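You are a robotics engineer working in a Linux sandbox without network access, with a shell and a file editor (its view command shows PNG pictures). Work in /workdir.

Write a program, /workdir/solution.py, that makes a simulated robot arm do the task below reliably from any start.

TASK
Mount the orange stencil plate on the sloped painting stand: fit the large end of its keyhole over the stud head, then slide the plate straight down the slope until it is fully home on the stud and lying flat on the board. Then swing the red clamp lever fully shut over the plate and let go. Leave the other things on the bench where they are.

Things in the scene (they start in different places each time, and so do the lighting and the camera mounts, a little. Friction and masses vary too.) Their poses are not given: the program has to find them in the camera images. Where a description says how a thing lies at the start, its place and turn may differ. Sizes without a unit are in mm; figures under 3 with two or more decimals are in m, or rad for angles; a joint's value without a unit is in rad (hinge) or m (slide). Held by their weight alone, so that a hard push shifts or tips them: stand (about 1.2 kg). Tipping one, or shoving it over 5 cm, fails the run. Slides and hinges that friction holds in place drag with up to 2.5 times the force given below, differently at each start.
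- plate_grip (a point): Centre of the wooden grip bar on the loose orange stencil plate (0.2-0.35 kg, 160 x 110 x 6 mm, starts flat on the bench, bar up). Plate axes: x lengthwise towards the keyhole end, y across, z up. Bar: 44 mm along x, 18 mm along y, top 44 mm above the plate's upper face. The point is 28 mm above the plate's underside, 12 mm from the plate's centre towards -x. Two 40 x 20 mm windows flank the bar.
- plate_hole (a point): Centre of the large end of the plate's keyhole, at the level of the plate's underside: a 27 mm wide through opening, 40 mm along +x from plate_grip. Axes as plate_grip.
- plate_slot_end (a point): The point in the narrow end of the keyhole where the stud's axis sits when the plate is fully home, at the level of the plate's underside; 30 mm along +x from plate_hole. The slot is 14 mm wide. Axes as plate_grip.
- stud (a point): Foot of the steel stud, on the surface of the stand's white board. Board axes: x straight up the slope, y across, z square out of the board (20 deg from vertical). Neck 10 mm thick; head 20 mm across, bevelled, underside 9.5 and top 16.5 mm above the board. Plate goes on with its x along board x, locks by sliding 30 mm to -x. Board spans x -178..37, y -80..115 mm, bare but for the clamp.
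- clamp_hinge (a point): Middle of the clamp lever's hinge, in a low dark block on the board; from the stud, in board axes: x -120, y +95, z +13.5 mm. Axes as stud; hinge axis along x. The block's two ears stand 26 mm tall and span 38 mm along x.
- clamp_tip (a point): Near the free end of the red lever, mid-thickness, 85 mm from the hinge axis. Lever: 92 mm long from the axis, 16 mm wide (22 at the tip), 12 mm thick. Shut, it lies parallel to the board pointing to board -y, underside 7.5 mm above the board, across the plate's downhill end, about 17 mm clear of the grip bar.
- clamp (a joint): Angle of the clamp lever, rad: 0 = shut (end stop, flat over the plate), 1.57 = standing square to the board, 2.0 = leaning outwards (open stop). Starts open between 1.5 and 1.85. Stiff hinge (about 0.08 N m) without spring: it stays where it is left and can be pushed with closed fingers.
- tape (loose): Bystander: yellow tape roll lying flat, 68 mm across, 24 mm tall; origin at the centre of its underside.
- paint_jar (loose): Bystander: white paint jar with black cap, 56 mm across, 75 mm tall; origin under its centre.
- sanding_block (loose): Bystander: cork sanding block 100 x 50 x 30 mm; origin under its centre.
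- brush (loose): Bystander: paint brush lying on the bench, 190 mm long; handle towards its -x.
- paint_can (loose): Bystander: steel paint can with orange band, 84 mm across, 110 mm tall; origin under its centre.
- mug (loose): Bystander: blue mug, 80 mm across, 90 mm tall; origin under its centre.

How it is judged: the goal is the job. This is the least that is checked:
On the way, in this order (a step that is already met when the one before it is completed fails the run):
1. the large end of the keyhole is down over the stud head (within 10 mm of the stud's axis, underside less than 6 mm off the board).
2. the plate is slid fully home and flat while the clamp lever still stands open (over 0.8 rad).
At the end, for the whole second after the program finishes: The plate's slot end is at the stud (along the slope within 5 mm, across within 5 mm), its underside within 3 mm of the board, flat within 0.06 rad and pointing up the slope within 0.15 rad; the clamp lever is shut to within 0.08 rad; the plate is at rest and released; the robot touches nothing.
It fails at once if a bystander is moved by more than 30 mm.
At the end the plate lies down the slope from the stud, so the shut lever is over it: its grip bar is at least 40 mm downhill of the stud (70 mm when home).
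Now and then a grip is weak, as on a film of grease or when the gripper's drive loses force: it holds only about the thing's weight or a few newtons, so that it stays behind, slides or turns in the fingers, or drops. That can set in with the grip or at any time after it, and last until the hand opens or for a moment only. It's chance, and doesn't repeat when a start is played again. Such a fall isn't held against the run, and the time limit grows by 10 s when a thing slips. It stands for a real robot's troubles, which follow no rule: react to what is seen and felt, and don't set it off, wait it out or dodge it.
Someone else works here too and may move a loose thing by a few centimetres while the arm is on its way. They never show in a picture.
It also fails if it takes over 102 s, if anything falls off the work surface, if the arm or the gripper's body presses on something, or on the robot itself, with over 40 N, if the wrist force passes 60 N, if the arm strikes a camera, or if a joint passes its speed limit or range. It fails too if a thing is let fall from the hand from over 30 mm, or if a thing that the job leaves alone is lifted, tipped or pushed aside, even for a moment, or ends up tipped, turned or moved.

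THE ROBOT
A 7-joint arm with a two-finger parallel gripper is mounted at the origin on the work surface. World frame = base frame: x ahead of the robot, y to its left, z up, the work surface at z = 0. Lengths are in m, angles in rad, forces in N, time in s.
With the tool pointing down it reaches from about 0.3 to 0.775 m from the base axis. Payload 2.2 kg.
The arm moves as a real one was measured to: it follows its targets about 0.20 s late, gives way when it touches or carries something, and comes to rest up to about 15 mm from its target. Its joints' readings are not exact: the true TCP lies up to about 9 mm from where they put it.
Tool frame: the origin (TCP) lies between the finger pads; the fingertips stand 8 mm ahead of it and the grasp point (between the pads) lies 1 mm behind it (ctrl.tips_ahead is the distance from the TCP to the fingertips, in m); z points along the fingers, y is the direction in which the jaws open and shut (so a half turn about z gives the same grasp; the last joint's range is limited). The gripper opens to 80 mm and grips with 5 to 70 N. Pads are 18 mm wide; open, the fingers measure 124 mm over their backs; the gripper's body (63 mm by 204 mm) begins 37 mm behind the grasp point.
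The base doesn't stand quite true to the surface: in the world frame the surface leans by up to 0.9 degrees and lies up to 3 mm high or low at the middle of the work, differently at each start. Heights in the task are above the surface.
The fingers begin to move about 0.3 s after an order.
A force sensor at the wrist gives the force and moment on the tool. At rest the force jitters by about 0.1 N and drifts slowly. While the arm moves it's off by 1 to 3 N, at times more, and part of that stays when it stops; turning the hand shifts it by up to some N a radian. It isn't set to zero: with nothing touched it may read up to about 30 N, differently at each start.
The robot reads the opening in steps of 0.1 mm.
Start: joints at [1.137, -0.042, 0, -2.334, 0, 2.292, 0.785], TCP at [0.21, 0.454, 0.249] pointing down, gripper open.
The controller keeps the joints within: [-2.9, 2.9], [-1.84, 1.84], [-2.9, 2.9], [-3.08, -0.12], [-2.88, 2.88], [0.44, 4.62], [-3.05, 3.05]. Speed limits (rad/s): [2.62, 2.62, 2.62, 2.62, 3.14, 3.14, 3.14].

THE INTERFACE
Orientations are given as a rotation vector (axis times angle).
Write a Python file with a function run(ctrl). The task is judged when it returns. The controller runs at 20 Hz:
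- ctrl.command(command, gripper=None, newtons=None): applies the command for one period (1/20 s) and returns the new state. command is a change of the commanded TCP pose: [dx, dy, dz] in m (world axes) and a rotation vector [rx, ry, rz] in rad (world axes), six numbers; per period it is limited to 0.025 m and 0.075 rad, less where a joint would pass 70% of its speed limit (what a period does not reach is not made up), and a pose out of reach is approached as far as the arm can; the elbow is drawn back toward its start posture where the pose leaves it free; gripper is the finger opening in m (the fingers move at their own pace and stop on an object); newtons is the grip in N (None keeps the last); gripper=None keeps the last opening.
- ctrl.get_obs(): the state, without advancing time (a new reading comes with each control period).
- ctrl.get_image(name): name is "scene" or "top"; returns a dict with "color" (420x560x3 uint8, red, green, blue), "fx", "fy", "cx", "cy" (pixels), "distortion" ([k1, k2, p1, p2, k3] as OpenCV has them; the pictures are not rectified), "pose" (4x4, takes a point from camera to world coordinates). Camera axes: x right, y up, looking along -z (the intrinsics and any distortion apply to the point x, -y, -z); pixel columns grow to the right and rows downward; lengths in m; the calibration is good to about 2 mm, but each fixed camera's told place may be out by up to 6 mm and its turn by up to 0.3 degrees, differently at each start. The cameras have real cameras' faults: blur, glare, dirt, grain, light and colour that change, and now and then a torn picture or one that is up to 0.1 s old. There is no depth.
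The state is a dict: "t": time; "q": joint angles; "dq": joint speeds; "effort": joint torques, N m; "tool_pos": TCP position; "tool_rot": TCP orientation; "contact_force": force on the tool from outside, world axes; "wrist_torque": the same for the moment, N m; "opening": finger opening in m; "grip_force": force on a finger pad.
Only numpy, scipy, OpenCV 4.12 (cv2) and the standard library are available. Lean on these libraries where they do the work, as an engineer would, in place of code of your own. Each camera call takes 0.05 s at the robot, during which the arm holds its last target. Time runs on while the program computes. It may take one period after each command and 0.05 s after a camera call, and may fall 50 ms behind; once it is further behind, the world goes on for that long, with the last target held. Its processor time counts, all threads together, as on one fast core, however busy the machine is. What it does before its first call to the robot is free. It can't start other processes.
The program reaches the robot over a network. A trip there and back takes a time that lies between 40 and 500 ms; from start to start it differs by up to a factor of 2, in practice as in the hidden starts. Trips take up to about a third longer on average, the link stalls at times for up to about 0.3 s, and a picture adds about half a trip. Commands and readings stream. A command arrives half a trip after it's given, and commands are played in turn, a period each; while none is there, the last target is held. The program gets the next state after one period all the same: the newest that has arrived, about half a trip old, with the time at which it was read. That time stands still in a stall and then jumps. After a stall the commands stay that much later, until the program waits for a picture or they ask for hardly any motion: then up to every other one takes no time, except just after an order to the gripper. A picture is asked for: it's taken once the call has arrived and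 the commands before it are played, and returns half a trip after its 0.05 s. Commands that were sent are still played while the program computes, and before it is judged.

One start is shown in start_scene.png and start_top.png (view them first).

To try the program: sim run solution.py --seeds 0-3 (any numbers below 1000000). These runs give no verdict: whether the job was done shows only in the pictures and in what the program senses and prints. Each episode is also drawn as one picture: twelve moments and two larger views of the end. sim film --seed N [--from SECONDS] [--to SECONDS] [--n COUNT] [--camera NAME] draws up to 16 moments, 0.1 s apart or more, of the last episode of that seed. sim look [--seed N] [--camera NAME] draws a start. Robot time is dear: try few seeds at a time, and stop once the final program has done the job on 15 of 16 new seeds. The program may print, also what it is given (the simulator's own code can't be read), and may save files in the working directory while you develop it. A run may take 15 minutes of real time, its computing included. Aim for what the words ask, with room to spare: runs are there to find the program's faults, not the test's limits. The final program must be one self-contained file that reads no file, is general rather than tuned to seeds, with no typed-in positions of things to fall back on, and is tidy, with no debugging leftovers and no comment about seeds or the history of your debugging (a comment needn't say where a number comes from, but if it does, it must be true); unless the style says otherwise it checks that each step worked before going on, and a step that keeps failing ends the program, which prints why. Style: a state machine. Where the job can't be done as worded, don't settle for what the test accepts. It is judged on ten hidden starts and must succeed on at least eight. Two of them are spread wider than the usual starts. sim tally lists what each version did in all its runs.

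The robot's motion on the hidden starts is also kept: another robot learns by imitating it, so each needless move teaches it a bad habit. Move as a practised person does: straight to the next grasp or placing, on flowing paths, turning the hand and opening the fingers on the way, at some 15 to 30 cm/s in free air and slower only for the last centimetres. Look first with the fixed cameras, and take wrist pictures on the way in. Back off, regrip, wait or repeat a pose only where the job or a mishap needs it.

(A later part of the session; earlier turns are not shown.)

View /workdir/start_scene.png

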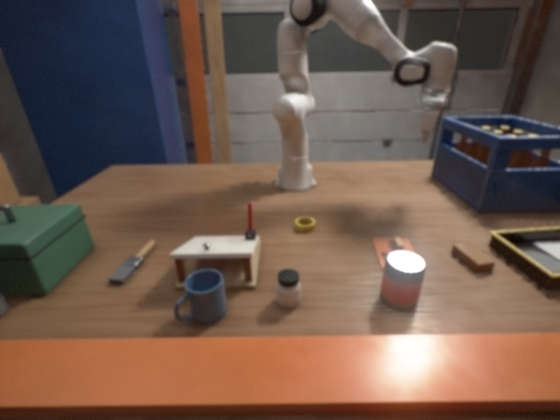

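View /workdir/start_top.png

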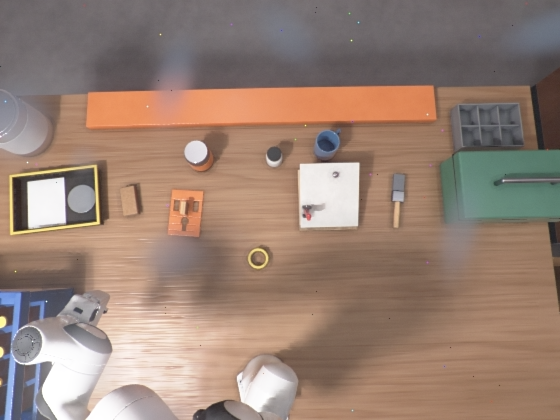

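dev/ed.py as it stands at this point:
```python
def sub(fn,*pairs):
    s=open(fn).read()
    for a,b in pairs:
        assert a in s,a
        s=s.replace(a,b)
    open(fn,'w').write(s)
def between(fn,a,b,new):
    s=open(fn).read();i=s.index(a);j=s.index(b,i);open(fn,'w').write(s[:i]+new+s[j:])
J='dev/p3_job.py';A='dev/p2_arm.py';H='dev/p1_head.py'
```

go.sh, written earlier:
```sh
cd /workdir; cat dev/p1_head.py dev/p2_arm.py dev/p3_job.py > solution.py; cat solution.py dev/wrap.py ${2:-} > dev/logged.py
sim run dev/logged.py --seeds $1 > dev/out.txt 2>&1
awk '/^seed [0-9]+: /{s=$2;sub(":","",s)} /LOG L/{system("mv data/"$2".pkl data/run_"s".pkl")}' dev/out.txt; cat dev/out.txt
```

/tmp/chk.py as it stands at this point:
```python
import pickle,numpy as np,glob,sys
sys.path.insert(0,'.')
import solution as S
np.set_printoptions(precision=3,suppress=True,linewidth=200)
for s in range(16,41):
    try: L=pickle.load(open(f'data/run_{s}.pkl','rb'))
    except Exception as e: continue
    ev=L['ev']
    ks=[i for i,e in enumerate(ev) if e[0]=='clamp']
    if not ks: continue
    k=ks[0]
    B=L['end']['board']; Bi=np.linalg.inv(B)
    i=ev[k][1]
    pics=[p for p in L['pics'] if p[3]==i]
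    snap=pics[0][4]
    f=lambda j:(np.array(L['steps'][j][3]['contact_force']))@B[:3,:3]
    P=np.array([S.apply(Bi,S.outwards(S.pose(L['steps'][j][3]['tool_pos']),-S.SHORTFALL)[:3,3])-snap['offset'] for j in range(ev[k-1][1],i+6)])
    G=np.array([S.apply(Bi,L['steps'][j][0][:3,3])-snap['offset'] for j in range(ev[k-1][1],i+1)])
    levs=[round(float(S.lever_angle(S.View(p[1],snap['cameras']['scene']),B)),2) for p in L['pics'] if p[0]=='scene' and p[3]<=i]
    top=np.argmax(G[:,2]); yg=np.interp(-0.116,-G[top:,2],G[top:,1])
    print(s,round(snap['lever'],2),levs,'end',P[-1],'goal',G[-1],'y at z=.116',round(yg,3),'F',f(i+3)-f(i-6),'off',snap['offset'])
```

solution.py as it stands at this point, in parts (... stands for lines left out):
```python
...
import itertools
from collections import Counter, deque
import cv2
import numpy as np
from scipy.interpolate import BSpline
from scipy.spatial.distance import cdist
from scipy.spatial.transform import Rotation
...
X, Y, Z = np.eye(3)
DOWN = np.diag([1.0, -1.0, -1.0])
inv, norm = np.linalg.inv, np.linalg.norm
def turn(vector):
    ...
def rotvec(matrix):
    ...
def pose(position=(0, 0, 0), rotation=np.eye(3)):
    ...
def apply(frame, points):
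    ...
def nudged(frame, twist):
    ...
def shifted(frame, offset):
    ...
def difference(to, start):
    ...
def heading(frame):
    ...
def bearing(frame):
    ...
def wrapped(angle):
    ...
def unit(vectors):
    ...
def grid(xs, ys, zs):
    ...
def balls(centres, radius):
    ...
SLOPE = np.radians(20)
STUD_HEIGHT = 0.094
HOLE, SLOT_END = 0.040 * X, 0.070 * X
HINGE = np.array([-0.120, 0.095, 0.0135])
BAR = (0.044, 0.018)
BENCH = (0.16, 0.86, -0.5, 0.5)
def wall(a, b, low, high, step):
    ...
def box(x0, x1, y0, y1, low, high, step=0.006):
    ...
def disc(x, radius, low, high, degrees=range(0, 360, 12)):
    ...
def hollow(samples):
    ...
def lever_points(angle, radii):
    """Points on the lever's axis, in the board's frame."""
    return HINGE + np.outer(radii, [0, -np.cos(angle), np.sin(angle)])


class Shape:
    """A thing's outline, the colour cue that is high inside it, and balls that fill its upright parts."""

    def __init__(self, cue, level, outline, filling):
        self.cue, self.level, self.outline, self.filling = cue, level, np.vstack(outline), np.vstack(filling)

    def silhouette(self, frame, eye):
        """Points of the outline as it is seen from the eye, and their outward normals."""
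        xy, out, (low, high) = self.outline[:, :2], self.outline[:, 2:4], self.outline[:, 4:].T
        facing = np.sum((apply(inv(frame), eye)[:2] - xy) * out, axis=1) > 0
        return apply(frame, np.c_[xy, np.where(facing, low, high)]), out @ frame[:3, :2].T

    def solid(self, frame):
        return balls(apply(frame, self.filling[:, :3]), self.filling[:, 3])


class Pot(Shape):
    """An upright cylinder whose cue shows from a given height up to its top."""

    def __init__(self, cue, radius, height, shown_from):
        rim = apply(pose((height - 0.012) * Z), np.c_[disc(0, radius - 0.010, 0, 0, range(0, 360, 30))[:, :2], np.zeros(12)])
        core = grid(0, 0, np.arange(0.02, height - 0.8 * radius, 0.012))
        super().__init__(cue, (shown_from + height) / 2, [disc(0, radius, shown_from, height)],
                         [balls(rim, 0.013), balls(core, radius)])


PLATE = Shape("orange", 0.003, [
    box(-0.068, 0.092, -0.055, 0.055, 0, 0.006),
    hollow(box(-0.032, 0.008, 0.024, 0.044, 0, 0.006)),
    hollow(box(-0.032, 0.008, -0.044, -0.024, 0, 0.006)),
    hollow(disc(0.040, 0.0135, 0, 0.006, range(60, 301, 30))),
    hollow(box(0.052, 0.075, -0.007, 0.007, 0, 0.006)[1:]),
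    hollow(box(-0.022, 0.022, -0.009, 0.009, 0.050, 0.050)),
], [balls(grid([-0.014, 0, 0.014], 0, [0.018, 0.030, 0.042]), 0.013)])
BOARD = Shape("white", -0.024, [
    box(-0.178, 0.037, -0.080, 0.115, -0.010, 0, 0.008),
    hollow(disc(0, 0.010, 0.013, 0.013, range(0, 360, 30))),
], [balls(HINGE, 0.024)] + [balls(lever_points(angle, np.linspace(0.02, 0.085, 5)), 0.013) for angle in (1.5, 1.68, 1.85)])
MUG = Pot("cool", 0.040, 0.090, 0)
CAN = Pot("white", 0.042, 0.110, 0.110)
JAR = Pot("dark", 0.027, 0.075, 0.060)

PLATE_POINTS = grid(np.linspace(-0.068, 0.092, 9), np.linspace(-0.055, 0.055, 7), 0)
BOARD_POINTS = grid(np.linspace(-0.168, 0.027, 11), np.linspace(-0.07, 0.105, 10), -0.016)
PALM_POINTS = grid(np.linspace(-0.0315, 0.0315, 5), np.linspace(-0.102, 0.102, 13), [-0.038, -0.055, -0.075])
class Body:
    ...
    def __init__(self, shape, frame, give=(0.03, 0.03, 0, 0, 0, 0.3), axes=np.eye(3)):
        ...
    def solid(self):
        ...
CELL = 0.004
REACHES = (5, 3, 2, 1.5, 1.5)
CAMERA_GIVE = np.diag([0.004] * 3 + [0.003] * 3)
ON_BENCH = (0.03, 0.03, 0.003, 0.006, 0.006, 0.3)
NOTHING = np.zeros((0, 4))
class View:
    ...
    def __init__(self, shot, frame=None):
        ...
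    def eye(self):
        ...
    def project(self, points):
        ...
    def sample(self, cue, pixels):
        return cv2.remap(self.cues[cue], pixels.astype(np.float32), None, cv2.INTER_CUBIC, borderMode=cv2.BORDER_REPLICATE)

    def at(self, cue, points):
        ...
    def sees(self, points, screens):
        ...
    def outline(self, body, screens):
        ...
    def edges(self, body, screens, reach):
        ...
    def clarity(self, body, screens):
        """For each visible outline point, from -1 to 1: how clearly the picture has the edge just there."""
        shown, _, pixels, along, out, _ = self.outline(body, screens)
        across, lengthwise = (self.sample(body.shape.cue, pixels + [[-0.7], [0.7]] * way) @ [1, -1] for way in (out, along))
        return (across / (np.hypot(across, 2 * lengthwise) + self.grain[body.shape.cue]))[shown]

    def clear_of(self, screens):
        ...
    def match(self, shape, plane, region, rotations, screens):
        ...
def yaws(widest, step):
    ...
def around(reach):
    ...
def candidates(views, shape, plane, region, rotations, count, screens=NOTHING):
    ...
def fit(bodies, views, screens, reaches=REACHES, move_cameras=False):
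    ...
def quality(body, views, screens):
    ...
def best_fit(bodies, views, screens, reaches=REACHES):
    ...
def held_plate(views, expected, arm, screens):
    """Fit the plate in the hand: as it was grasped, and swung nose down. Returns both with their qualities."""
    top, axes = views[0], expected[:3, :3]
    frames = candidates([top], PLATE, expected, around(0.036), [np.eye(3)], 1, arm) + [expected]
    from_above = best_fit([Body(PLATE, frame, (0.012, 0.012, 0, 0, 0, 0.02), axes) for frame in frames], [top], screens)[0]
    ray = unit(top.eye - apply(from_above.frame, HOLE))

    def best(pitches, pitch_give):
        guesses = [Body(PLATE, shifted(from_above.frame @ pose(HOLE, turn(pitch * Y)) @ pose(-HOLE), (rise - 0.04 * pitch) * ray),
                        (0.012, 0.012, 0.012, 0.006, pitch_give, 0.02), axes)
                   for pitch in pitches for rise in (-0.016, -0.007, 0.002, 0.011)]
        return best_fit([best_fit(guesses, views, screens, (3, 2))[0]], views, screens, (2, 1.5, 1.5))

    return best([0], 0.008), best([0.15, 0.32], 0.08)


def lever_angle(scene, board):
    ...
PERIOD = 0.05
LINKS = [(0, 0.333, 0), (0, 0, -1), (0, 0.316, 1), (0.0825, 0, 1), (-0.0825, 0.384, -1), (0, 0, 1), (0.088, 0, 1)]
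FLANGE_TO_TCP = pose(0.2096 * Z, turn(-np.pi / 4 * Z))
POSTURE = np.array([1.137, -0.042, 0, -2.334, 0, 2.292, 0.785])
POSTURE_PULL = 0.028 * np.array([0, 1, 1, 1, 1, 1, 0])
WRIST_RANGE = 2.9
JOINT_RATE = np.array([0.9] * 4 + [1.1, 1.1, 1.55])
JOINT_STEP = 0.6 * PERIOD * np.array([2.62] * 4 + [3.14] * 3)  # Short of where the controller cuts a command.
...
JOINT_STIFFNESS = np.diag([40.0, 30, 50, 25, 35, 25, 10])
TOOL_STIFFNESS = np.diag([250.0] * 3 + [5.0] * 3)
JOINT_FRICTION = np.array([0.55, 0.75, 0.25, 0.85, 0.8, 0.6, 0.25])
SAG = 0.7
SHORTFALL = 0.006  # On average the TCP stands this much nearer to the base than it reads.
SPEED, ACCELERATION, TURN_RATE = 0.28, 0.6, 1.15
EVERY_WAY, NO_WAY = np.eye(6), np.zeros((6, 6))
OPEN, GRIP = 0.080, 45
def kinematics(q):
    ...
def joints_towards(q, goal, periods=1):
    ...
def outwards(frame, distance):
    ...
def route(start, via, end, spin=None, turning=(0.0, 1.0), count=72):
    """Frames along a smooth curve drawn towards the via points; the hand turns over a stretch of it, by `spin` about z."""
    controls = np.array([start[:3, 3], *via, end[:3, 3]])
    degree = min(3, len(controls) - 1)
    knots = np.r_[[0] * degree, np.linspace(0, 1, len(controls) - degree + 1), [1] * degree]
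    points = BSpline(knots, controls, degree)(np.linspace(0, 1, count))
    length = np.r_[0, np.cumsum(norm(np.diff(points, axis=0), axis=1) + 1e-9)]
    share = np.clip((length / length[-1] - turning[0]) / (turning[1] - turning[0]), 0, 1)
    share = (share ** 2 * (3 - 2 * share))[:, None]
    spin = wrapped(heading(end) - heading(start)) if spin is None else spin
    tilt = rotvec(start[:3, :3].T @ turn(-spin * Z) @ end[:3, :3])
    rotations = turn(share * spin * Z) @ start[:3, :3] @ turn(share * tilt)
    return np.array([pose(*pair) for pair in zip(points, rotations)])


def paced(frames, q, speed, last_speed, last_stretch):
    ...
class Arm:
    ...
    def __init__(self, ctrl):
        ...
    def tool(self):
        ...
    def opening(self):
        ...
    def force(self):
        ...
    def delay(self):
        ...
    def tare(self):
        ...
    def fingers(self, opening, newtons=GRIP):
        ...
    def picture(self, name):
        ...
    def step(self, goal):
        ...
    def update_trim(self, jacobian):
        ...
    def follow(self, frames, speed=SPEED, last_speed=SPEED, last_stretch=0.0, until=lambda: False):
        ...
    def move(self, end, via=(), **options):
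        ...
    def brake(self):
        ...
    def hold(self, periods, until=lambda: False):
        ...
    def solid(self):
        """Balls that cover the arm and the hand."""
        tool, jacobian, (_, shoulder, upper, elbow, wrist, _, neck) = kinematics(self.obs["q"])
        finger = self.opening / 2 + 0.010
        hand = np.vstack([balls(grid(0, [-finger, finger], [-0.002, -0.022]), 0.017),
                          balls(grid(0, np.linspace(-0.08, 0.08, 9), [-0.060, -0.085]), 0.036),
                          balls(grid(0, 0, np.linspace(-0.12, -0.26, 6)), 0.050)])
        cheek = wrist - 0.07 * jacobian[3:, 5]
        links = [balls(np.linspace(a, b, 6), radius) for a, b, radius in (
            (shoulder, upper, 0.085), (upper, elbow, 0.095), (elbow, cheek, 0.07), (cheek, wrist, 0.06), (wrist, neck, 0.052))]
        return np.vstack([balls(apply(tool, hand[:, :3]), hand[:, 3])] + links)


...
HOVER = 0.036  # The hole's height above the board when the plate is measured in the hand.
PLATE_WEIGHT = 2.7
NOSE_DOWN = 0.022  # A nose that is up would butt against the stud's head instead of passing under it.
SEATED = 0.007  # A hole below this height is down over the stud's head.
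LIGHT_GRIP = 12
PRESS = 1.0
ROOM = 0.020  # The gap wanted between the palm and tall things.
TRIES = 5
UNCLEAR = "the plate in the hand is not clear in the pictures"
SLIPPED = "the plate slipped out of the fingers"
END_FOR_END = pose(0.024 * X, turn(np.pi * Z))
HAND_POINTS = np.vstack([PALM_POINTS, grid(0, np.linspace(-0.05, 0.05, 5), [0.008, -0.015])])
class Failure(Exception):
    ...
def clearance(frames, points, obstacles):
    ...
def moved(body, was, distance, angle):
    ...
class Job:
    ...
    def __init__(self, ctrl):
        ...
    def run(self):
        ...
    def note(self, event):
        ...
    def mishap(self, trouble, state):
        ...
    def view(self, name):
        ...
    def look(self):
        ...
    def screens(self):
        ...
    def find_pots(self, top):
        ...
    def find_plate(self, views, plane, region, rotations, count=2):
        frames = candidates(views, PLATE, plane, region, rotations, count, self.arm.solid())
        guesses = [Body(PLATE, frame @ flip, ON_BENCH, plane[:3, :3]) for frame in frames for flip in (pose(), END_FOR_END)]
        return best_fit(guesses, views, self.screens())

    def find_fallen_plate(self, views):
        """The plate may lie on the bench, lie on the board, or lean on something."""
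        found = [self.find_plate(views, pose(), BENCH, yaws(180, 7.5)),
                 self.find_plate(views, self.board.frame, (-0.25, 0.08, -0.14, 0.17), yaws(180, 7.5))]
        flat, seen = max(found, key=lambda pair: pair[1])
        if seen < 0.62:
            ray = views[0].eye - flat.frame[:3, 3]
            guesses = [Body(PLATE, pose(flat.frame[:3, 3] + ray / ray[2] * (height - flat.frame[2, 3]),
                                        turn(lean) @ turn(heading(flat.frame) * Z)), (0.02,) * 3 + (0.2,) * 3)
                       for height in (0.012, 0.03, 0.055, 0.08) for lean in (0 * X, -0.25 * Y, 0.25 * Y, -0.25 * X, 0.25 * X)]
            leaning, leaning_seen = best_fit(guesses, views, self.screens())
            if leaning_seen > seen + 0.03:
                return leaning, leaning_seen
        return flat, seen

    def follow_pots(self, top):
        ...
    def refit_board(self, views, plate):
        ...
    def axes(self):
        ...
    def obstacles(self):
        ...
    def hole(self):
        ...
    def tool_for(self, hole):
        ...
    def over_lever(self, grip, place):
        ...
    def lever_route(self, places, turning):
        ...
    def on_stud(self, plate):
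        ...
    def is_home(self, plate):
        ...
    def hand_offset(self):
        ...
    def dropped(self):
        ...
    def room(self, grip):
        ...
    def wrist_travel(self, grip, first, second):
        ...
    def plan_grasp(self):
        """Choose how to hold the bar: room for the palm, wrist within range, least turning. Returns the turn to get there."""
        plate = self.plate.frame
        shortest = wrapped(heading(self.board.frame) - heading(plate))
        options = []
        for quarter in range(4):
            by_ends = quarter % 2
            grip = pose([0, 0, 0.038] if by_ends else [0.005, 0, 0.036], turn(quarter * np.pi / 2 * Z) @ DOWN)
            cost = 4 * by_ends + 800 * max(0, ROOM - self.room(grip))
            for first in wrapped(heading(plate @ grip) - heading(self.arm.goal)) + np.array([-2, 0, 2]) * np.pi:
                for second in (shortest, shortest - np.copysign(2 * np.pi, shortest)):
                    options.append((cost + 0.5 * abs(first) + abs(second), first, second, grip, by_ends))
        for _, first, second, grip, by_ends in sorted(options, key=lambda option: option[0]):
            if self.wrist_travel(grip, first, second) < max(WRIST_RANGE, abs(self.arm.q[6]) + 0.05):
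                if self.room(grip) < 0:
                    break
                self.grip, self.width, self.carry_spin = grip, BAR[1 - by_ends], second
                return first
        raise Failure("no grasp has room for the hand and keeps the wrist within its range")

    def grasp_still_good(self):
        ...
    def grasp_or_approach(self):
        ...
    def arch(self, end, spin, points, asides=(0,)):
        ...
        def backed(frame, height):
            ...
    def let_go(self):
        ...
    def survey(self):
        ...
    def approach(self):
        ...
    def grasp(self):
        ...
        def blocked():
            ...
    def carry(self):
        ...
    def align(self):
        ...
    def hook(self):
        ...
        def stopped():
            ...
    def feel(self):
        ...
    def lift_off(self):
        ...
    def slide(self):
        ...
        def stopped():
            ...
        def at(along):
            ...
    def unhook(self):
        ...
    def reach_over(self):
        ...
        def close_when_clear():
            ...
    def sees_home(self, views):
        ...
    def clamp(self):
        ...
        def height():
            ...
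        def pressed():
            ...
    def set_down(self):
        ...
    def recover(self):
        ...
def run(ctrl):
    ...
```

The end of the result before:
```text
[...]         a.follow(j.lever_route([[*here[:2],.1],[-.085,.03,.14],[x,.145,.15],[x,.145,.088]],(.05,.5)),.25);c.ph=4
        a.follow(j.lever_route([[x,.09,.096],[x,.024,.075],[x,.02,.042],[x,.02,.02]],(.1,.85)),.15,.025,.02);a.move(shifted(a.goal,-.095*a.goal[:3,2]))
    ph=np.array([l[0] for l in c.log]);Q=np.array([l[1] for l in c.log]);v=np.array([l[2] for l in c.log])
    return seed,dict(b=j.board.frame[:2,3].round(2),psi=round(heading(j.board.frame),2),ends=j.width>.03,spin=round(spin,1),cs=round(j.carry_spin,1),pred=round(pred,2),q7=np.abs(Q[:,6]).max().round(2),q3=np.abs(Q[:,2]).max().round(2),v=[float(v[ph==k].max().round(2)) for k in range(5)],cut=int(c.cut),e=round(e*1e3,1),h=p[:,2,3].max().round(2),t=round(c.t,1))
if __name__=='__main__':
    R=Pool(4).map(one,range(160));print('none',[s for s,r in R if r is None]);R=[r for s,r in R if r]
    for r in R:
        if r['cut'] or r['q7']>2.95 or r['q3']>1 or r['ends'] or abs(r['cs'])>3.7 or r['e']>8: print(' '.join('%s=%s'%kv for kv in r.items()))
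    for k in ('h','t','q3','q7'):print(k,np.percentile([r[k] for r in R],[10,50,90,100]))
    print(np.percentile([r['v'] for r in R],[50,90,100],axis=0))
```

```bash
cd /workdir && python - <<'E'
import sys
sys.path.insert(0,'dev')
from ed import *
sub(H,
('''        rim = apply(pose((height - 0.012) * Z), np.c_[disc(0, radius - 0.010, 0, 0, range(0, 360, 30))[:, :2], np.zeros(12)])
''','''        ring = disc(0, radius - 0.010, 0, 0, range(0, 360, 30))[:, :2]
        rim = np.c_[ring, np.full(len(ring), height - 0.012)]
'''),
('''], [balls(HINGE, 0.024)] + [balls(lever_points(angle, np.linspace(0.02, 0.085, 5)), 0.013) for angle in (1.5, 1.68, 1.85)])
''','''], [balls(HINGE, 0.024),
    *(balls(lever_points(angle, np.linspace(0.02, 0.085, 5)), 0.013) for angle in (1.5, 1.68, 1.85))])
'''),
('''        return cv2.remap(self.cues[cue], pixels.astype(np.float32), None, cv2.INTER_CUBIC, borderMode=cv2.BORDER_REPLICATE)
''','''        return cv2.remap(self.cues[cue], pixels.astype(np.float32), None, cv2.INTER_CUBIC,
                         borderMode=cv2.BORDER_REPLICATE)
'''),
('''        across, lengthwise = (self.sample(body.shape.cue, pixels + [[-0.7], [0.7]] * way) @ [1, -1] for way in (out, along))
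''','''        across, lengthwise = (self.sample(body.shape.cue, pixels + [[-0.7], [0.7]] * way) @ [1, -1]
                              for way in (out, along))
'''),
('''    from_above = best_fit([Body(PLATE, frame, (0.012, 0.012, 0, 0, 0, 0.02), axes) for frame in frames], [top], screens)[0]
''','''    in_plane = [Body(PLATE, frame, (0.012, 0.012, 0, 0, 0, 0.02), axes) for frame in frames]
    from_above = best_fit(in_plane, [top], screens)[0]
'''),
('''        guesses = [Body(PLATE, shifted(from_above.frame @ pose(HOLE, turn(pitch * Y)) @ pose(-HOLE), (rise - 0.04 * pitch) * ray),
                        (0.012, 0.012, 0.012, 0.006, pitch_give, 0.02), axes)
                   for pitch in pitches for rise in (-0.016, -0.007, 0.002, 0.011)]
''','''        give = (0.012, 0.012, 0.012, 0.006, pitch_give, 0.02)
        pitched = {pitch: from_above.frame @ pose(HOLE, turn(pitch * Y)) @ pose(-HOLE) for pitch in pitches}
        guesses = [Body(PLATE, shifted(frame, (rise - 0.04 * pitch) * ray), give, axes)
                   for pitch, frame in pitched.items() for rise in (-0.016, -0.007, 0.002, 0.011)]
'''))
sub(A,('''    """Frames along a smooth curve drawn towards the via points; the hand turns over a stretch of it, by `spin` about z."""
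''','''    """Frames along a smooth curve drawn towards the via points; over a stretch of it the hand turns by `spin`."""
'''),
('''        links = [balls(np.linspace(a, b, 6), radius) for a, b, radius in (
            (shoulder, upper, 0.085), (upper, elbow, 0.095), (elbow, cheek, 0.07), (cheek, wrist, 0.06), (wrist, neck, 0.052))]
''','''        chain, radii = (shoulder, upper, elbow, cheek, wrist, neck), (0.085, 0.095, 0.07, 0.06, 0.052)
        links = [balls(np.linspace(a, b, 6), radius) for a, b, radius in zip(chain, chain[1:], radii)]
'''))
sub(J,('''        guesses = [Body(PLATE, frame @ flip, ON_BENCH, plane[:3, :3]) for frame in frames for flip in (pose(), END_FOR_END)]
''','''        guesses = [Body(PLATE, frame @ flip, ON_BENCH, plane[:3, :3])
                   for frame in frames for flip in (pose(), END_FOR_END)]
'''),
('''                       for height in (0.012, 0.03, 0.055, 0.08) for lean in (0 * X, -0.25 * Y, 0.25 * Y, -0.25 * X, 0.25 * X)]
''','''                       for height in (0.012, 0.03, 0.055, 0.08) for lean in 0.25 * np.array([0 * X, -Y, Y, -X, X])]
'''),
('''        """Choose how to hold the bar: room for the palm, wrist within range, least turning. Returns the turn to get there."""
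''','''        """Choose the grasp: room for the palm, wrist within range, least turning. Returns the turn to get there."""
'''))
E
cat dev/p1_head.py dev/p2_arm.py dev/p3_job.py > solution.py; python -c "import solution"; time sim run solution.py --seeds 100-103
```

```text
seed 100: ran (23.65 s, 1.02 s of it while the program computed)
  peaks (forces smoothed over 0.04 s; joint_speed as a share of its limit): {'wrist_N': 14.73, 'joint_speed': 0.5}
  printed:
    22.2 s: the plate is home and the lever is shut
seed 101: ran (21.37 s, 0.95 s of it while the program computed)
  peaks (forces smoothed over 0.04 s; joint_speed as a share of its limit): {'wrist_N': 15.06, 'joint_speed': 0.5}
  printed:
    19.9 s: the plate is home and the lever is shut
seed 102: ran (25.48 s, 0.97 s of it while the program computed)
  peaks (forces smoothed over 0.04 s; joint_speed as a share of its limit): {'wrist_N': 20.17, 'joint_speed': 0.34}; upsets: ['plate was moved 26 mm at 4.8 s']
  printed:
    6.3 s: the plate has been moved
    24.0 s: the plate is home and the lever is shut
seed 103: ran (38.65 s, 1.12 s of it while the program computed)
  peaks (forces smoothed over 0.04 s; joint_speed as a share of its limit): {'wrist_N': 13.89, 'joint_speed': 0.5}; upsets: ['plate was moved 18 mm at 2.9 s']
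  printed:
    4.4 s: the plate has been moved
    14.6 s: the plate rests on the stud's head
    20.3 s: the hole did not find the stud
    25.3 s: the plate rests on the stud's head
    37.2 s: the plate is home and the lever is shut
seed 100 drawn, picture: /workdir/pics/film_67_100.png
seed 101 drawn, picture: /workdir/pics/film_67_101.png
seed 102 drawn, picture: /workdir/pics/film_67_102.png
seed 103 drawn, picture: /workdir/pics/film_67_103.png
4 run

real	0m48.473s
user	0m0.033s
sys	0m0.012s
```

View /workdir/pics/film_67_103.png

View /workdir/pics/film_67_102.png

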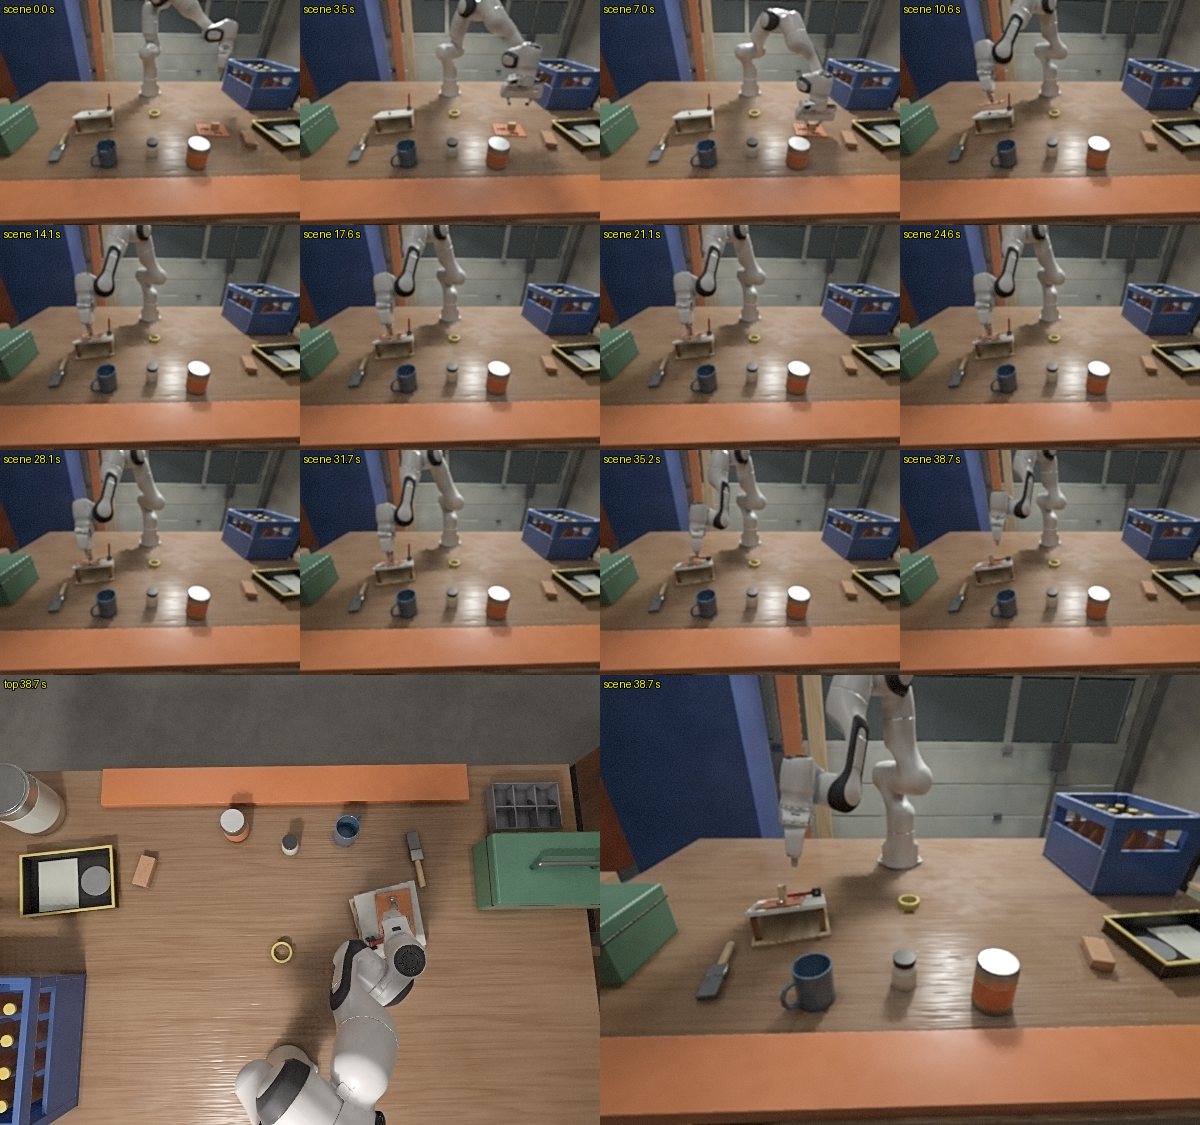

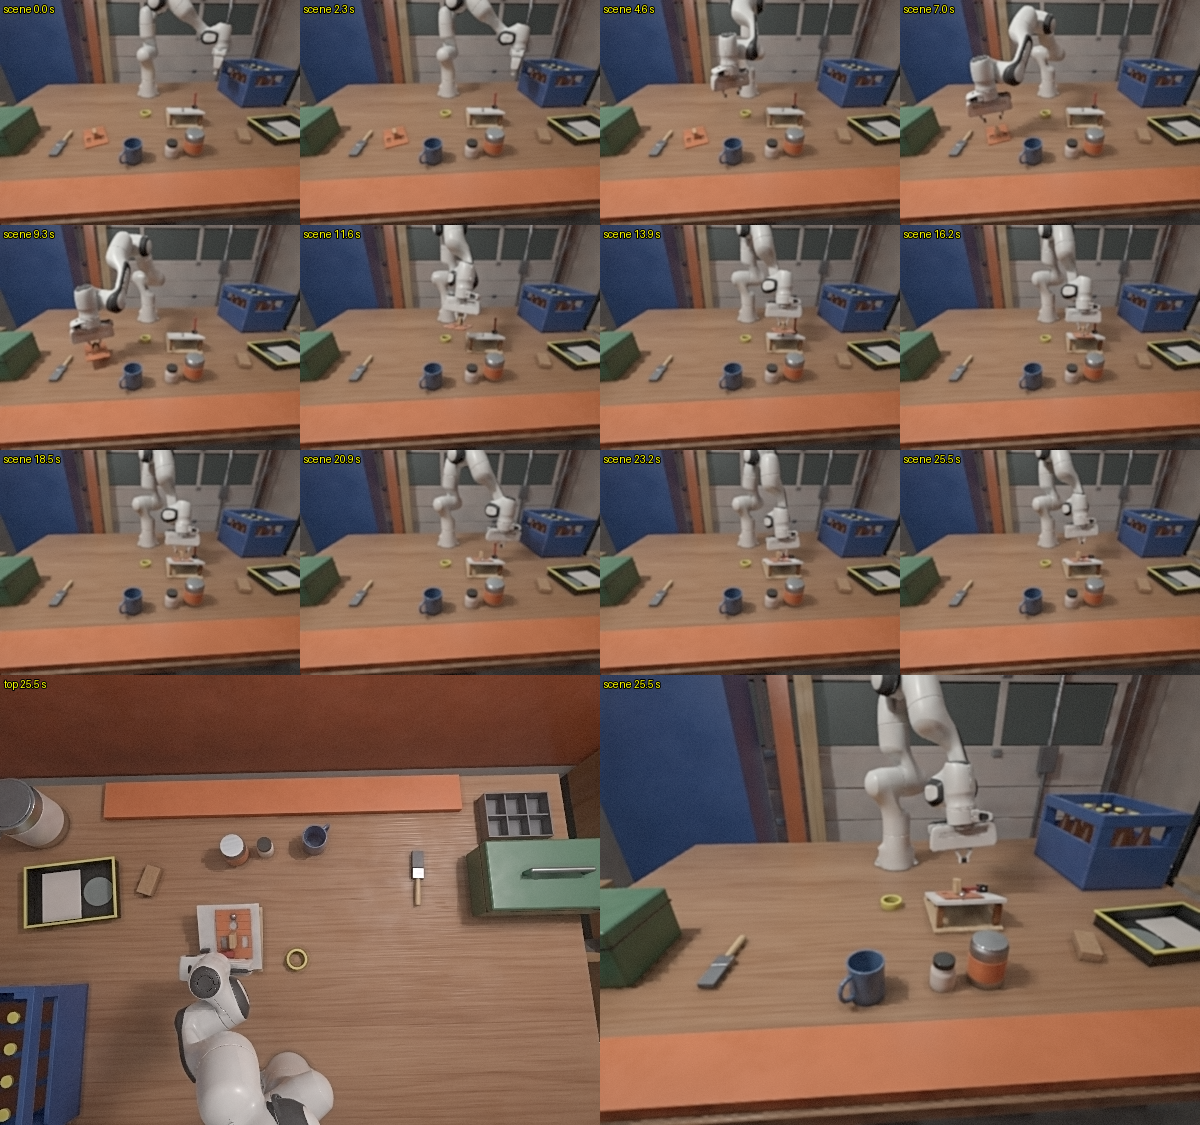

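```bash
cd /workdir && cat > dev/inj_p.py <<'E'

_held = held_plate
def held_plate(views, expected, arm, screens):
    r = _held(views, expected, arm, screens); B = JOB[0].board.frame
    for b, s in r: print('held', difference(inv(B) @ b.frame, inv(B) @ expected), round(s, 2), [round(float(quality(b, [v], screens)), 2) for v in views])
    return r
_pg = Job.plan_grasp
def _pg2(self):
    print('room', [round(self.room(pose([0, 0, 0.038] if q % 2 else [0.005, 0, 0.036], turn(q * np.pi / 2 * Z) @ DOWN)), 3) for q in range(4)], [p.frame[:2, 3] for p in self.pots], self.plate.frame[:3, 3], heading(self.plate.frame))
    r = _pg(self); print('grasp', self.width, r, self.carry_spin); return r
Job.plan_grasp = _pg2
for _n in ('hook', 'feel', 'slide'):
    def _w(n):
        f = getattr(Job, n)
        def g(self):
            r = f(self); print('  hole', self.hole(), self.arm.force @ self.axes); return r
        g.__name__ = n; setattr(Job, n, g)
    _w(_n)
E
bash dev/go.sh 103 dev/inj_p.py; python dev/show.py 103
```

```text
seed 103: ran (40.53 s, 1.16 s of it while the program computed)
  peaks (forces smoothed over 0.04 s; joint_speed as a share of its limit): {'wrist_N': 13.96, 'joint_speed': 0.5}; upsets: ['plate was moved 18 mm at 2.8 s']
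  printed:
    > 0.0 survey
    > 0.6 approach
    room [np.float64(0.138), np.float64(0.183), np.float64(0.138), np.float64(0.183)] [array([0.7721, 0.1782]), array([ 0.752 , -0.1904]), array([ 0.7085, -0.0065])] [ 0.5309  0.338  -0.0055] -1.6682262501257012
    grasp 0.044 -1.2344279626851293 1.850860238922679
    4.3 s: the plate has been moved
    > 4.3 grasp
    > 6.3 carry
    > 10.5 align
    held [-0.0044 -0.003  -0.0045  0.0056  0.002  -0.012 ] 0.42 [0.42, 0.39]
    held [-0.0049  0.0026 -0.0042 -0.0036  0.0744  0.0082] 0.35 [0.49, 0.3]
    > 11.5 hook
    14.5 s: the plate rests on the stud's head
      hole [ 0.0037 -0.0054  0.0101] [ 1.0412 -0.0285  9.8313]
    > 14.5 feel
    20.1 s: the hole did not find the stud
      hole [ 0.004  -0.0109  0.0098] [-1.1816 -1.0867  6.8521]
    > 20.1 lift_off
    > 21.1 align
    held [-0.0002  0.0079 -0.0004  0.0013  0.0054  0.0036] 0.45 [0.54, 0.39]
    held [-0.      0.0105  0.0036  0.0018  0.0762  0.0063] 0.39 [0.56, 0.33]
    > 22.1 hook
    25.2 s: the plate rests on the stud's head
      hole [ 0.0023 -0.0048  0.0092] [1.6601 0.2131 9.1219]
    > 25.2 feel
      hole [-0.013  -0.0034 -0.0041] [0.3559 0.1664 1.142 ]
    > 30.6 slide
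      hole [-0.0441 -0.006  -0.0053] [ 2.5262 -0.7688  3.0146]
    > 33.2 reach_over
    > 35.5 clamp
    39.1 s: the plate is home and the lever is shut
    LOG L222796432
seed 103 drawn, picture: /workdir/pics/film_68_103.png
1 run
[('survey', 0, 0.0), ('approach', 0, 0.6333), ('grasp', 43, 4.275), ('carry', 81, 6.2667), ('align', 166, 10.525), ('hook', 166, 11.4833), ('feel', 224, 14.5417), ('lift_off', 336, 20.1333), ('align', 356, 21.1083), ('hook', 356, 22.0833), ('feel', 415, 25.1667), ('slide', 523, 30.575), ('reach_over', 575, 33.1667), ('clamp', 613, 35.4833)]
```

View /workdir/dev/q.png

View /workdir/dev/p.png

```bash
cd /workdir && cat dev/show.py dev/inhand.py
```

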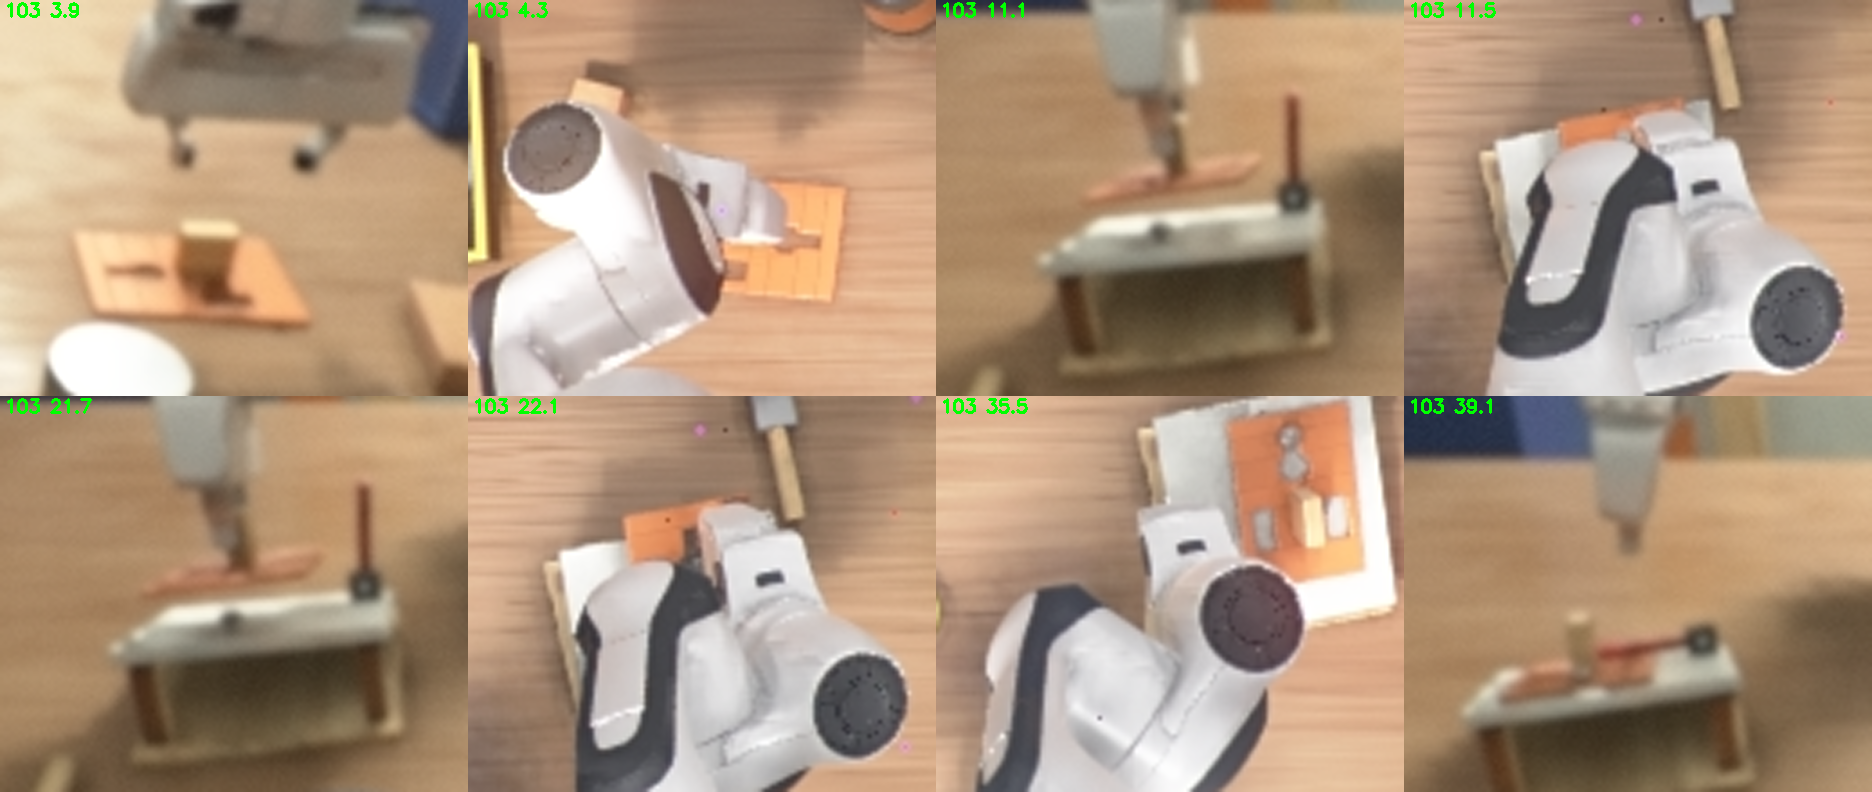

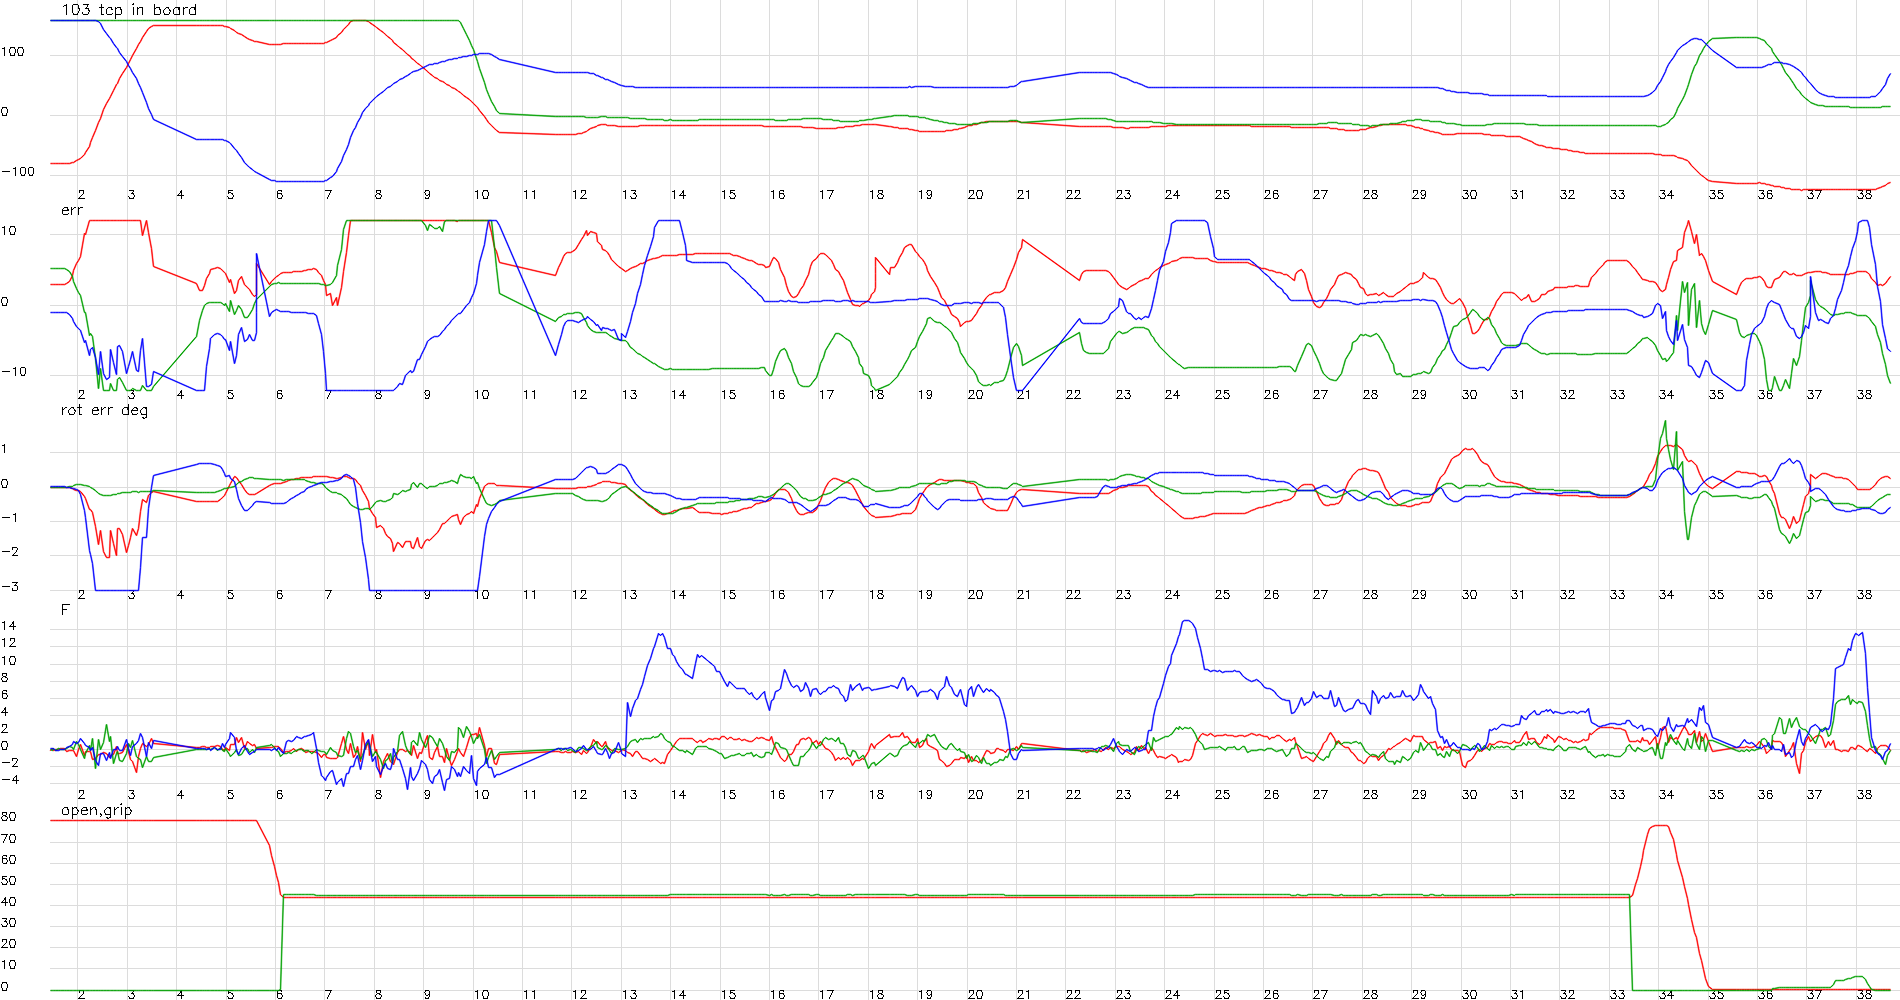

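```text
import pickle,sys;sys.path[:0]=['dev','.']
from plot import *;from solution import *
def load(s): return pickle.load(open('data/run_%s.pkl'%s,'rb'))
def trace(s):
    L=load(s);S=L['steps'];B=L['end']['board'];t=np.array([x[3]['t'] for x in S])+np.arange(len(S))*1e-5;R=B[:3,:3]
    tool=np.array([pose(x[3]['tool_pos'],turn(x[3]['tool_rot'])) for x in S]);goal=np.array([x[0] for x in S])
    d=np.array([difference(tool[i],goal[max(0,i-10)]) for i in range(len(S))]);g=lambda k:np.array([x[3][k] for x in S])
    print(L['ev'])
    return [('%s tcp in board'%s,t,(apply(inv(B),tool[:,:3,3])*1e3).clip(-130,160)),('err',t,(d[:,:3]@R*1e3).clip(-12,12)),('rot err deg',t,(d[:,3:]@R*57).clip(-3,3)),('F',t,(g('contact_force')-[x[4] for x in S]).clip(-25,25)@R),('open,grip',t,np.c_[g('opening')*1e3,g('grip_force')])]
def pics(s,first=0):
    L=load(s);out=[];E=L['end']
    for n,shot,obs,k,snap in L['pics'][first:]:
        v=View(shot,E['cameras'].get(n));c=v.project((np.array([obs['tool_pos']*[1,1,.5] if k else E['plate'][:3,3]])))[0][0].astype(int)
        x0,y0=np.clip(c[0]-65,0,430),np.clip(c[1]-60,0,310);im=cv2.resize(shot['color'][y0:y0+110,x0:x0+130,::-1],None,fx=3.6,fy=3.6,interpolation=cv2.INTER_CUBIC)
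        cv2.putText(im,'%s %.1f'%(s,obs['t']),(4,16),0,.6,(0,255,0),2);out.append(im)
    return out
def tile(out,fn,n=4):
    out=out+[out[0]*0]*(-len(out)%n);cv2.imwrite(fn,np.vstack([np.hstack(out[i:i+n]) for i in range(0,len(out),n)]))
if __name__=='__main__':
    plot(sum([trace(s) for s in sys.argv[1:]],[]),'dev/p.png',W=1900,H=200)
    tile(sum([pics(s,2) for s in sys.argv[1:]],[]),'dev/q.png')
import sys,time;sys.path[:0]=['dev','.']
from show import *
class Fake(Arm):
    def __init__(s,o): s.obs=o
def tl(o): return pose(o['tool_pos'],turn(o['tool_rot']))
def measure(views,screens,expected,pg):
    top=views[0];axes=expected[:3,:3]
    fr=candidates([top],PLATE,expected,around(.032),[np.eye(3)],1,screens)+[expected]
    level,_=best_fit([Body(PLATE,f,(.012,.012,0,0,0,.02),axes) for f in fr],[top],screens)
    ray=unit(top.eye-apply(level.frame,HOLE));out=[]
    for ang,g in ((0,pg),(.15,.08),(.32,.08)):
        G=[Body(PLATE,shifted(level.frame@pose(HOLE,turn(ang*Y))@pose(-HOLE),(d-.04*ang)*ray),(.012,.012,.012,.006,g,.02),axes) for d in (-.016,-.007,.002,.011)]
        b=max(G,key=lambda b:(fit([b],views,screens,(3,2)),quality(b,views,screens))[1])
        out.append(best_fit([b],views,screens))
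    return out
ims=[]
for pg in (.006,.02):
  print(pg)
  for s in sys.argv[1:]:
    L=load(s);E=L['end'];k=[e[1] for e in L['ev'] if e[0]=='align'][0];P=[p for p in L['pics'] if p[3]==k][:2];snap=P[0][4]
    sc,top=[View(p[1],E['cameras'][p[0]]) for p in P];tool=tl(P[1][2]);sc.frame=tool@inv(tl(P[0][2]))@sc.frame
    B=snap['board'];screens=np.vstack([Fake(P[1][2]).solid(),BOARD.solid(B)]);exp=tool@snap['in_hand'];t0=time.time()
    out=measure([top,sc],screens,exp,pg);t0=time.time()-t0;H=inv(tool)@out[0][0].frame
    a=[e[1] for e in L['ev'] if e[0]=='slide'][0];b=[e[1] for e in L['ev'] if e[0] in('reach_over','recover')][0]-8
    h=np.array([apply(inv(B)@tl(x[3])@H,HOLE) for x in L['steps'][a:b]])*1e3
    print(s,'%.2f'%t0,'z mid %.1f'%h[len(h)*2//3,2],'end',h[-1].round(1),[('%.2f %.3f'%(q,rotvec(exp[:3,:3].T@b.frame[:3,:3])[1])) for b,q in out],'dz %.1f'%(1e3*(inv(exp)@out[0][0].frame)[2,3]))
    if pg<.01:
        b=out[0][0];sh,_,px,*_=sc.outline(b,screens);px=px[:,0];c=px.mean(0).astype(int)-[35,30];im=cv2.resize(P[0][1]['color'][c[1]:c[1]+50,c[0]:c[0]+70,::-1],None,fx=6.5,fy=6.5,interpolation=cv2.INTER_CUBIC)
        for u in px[sh]:cv2.circle(im,tuple(((u-c+.5)*6.5).astype(int)),1,(0,255,0),-1)
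        ims.append(im)
tile(ims,'dev/q.png')
```

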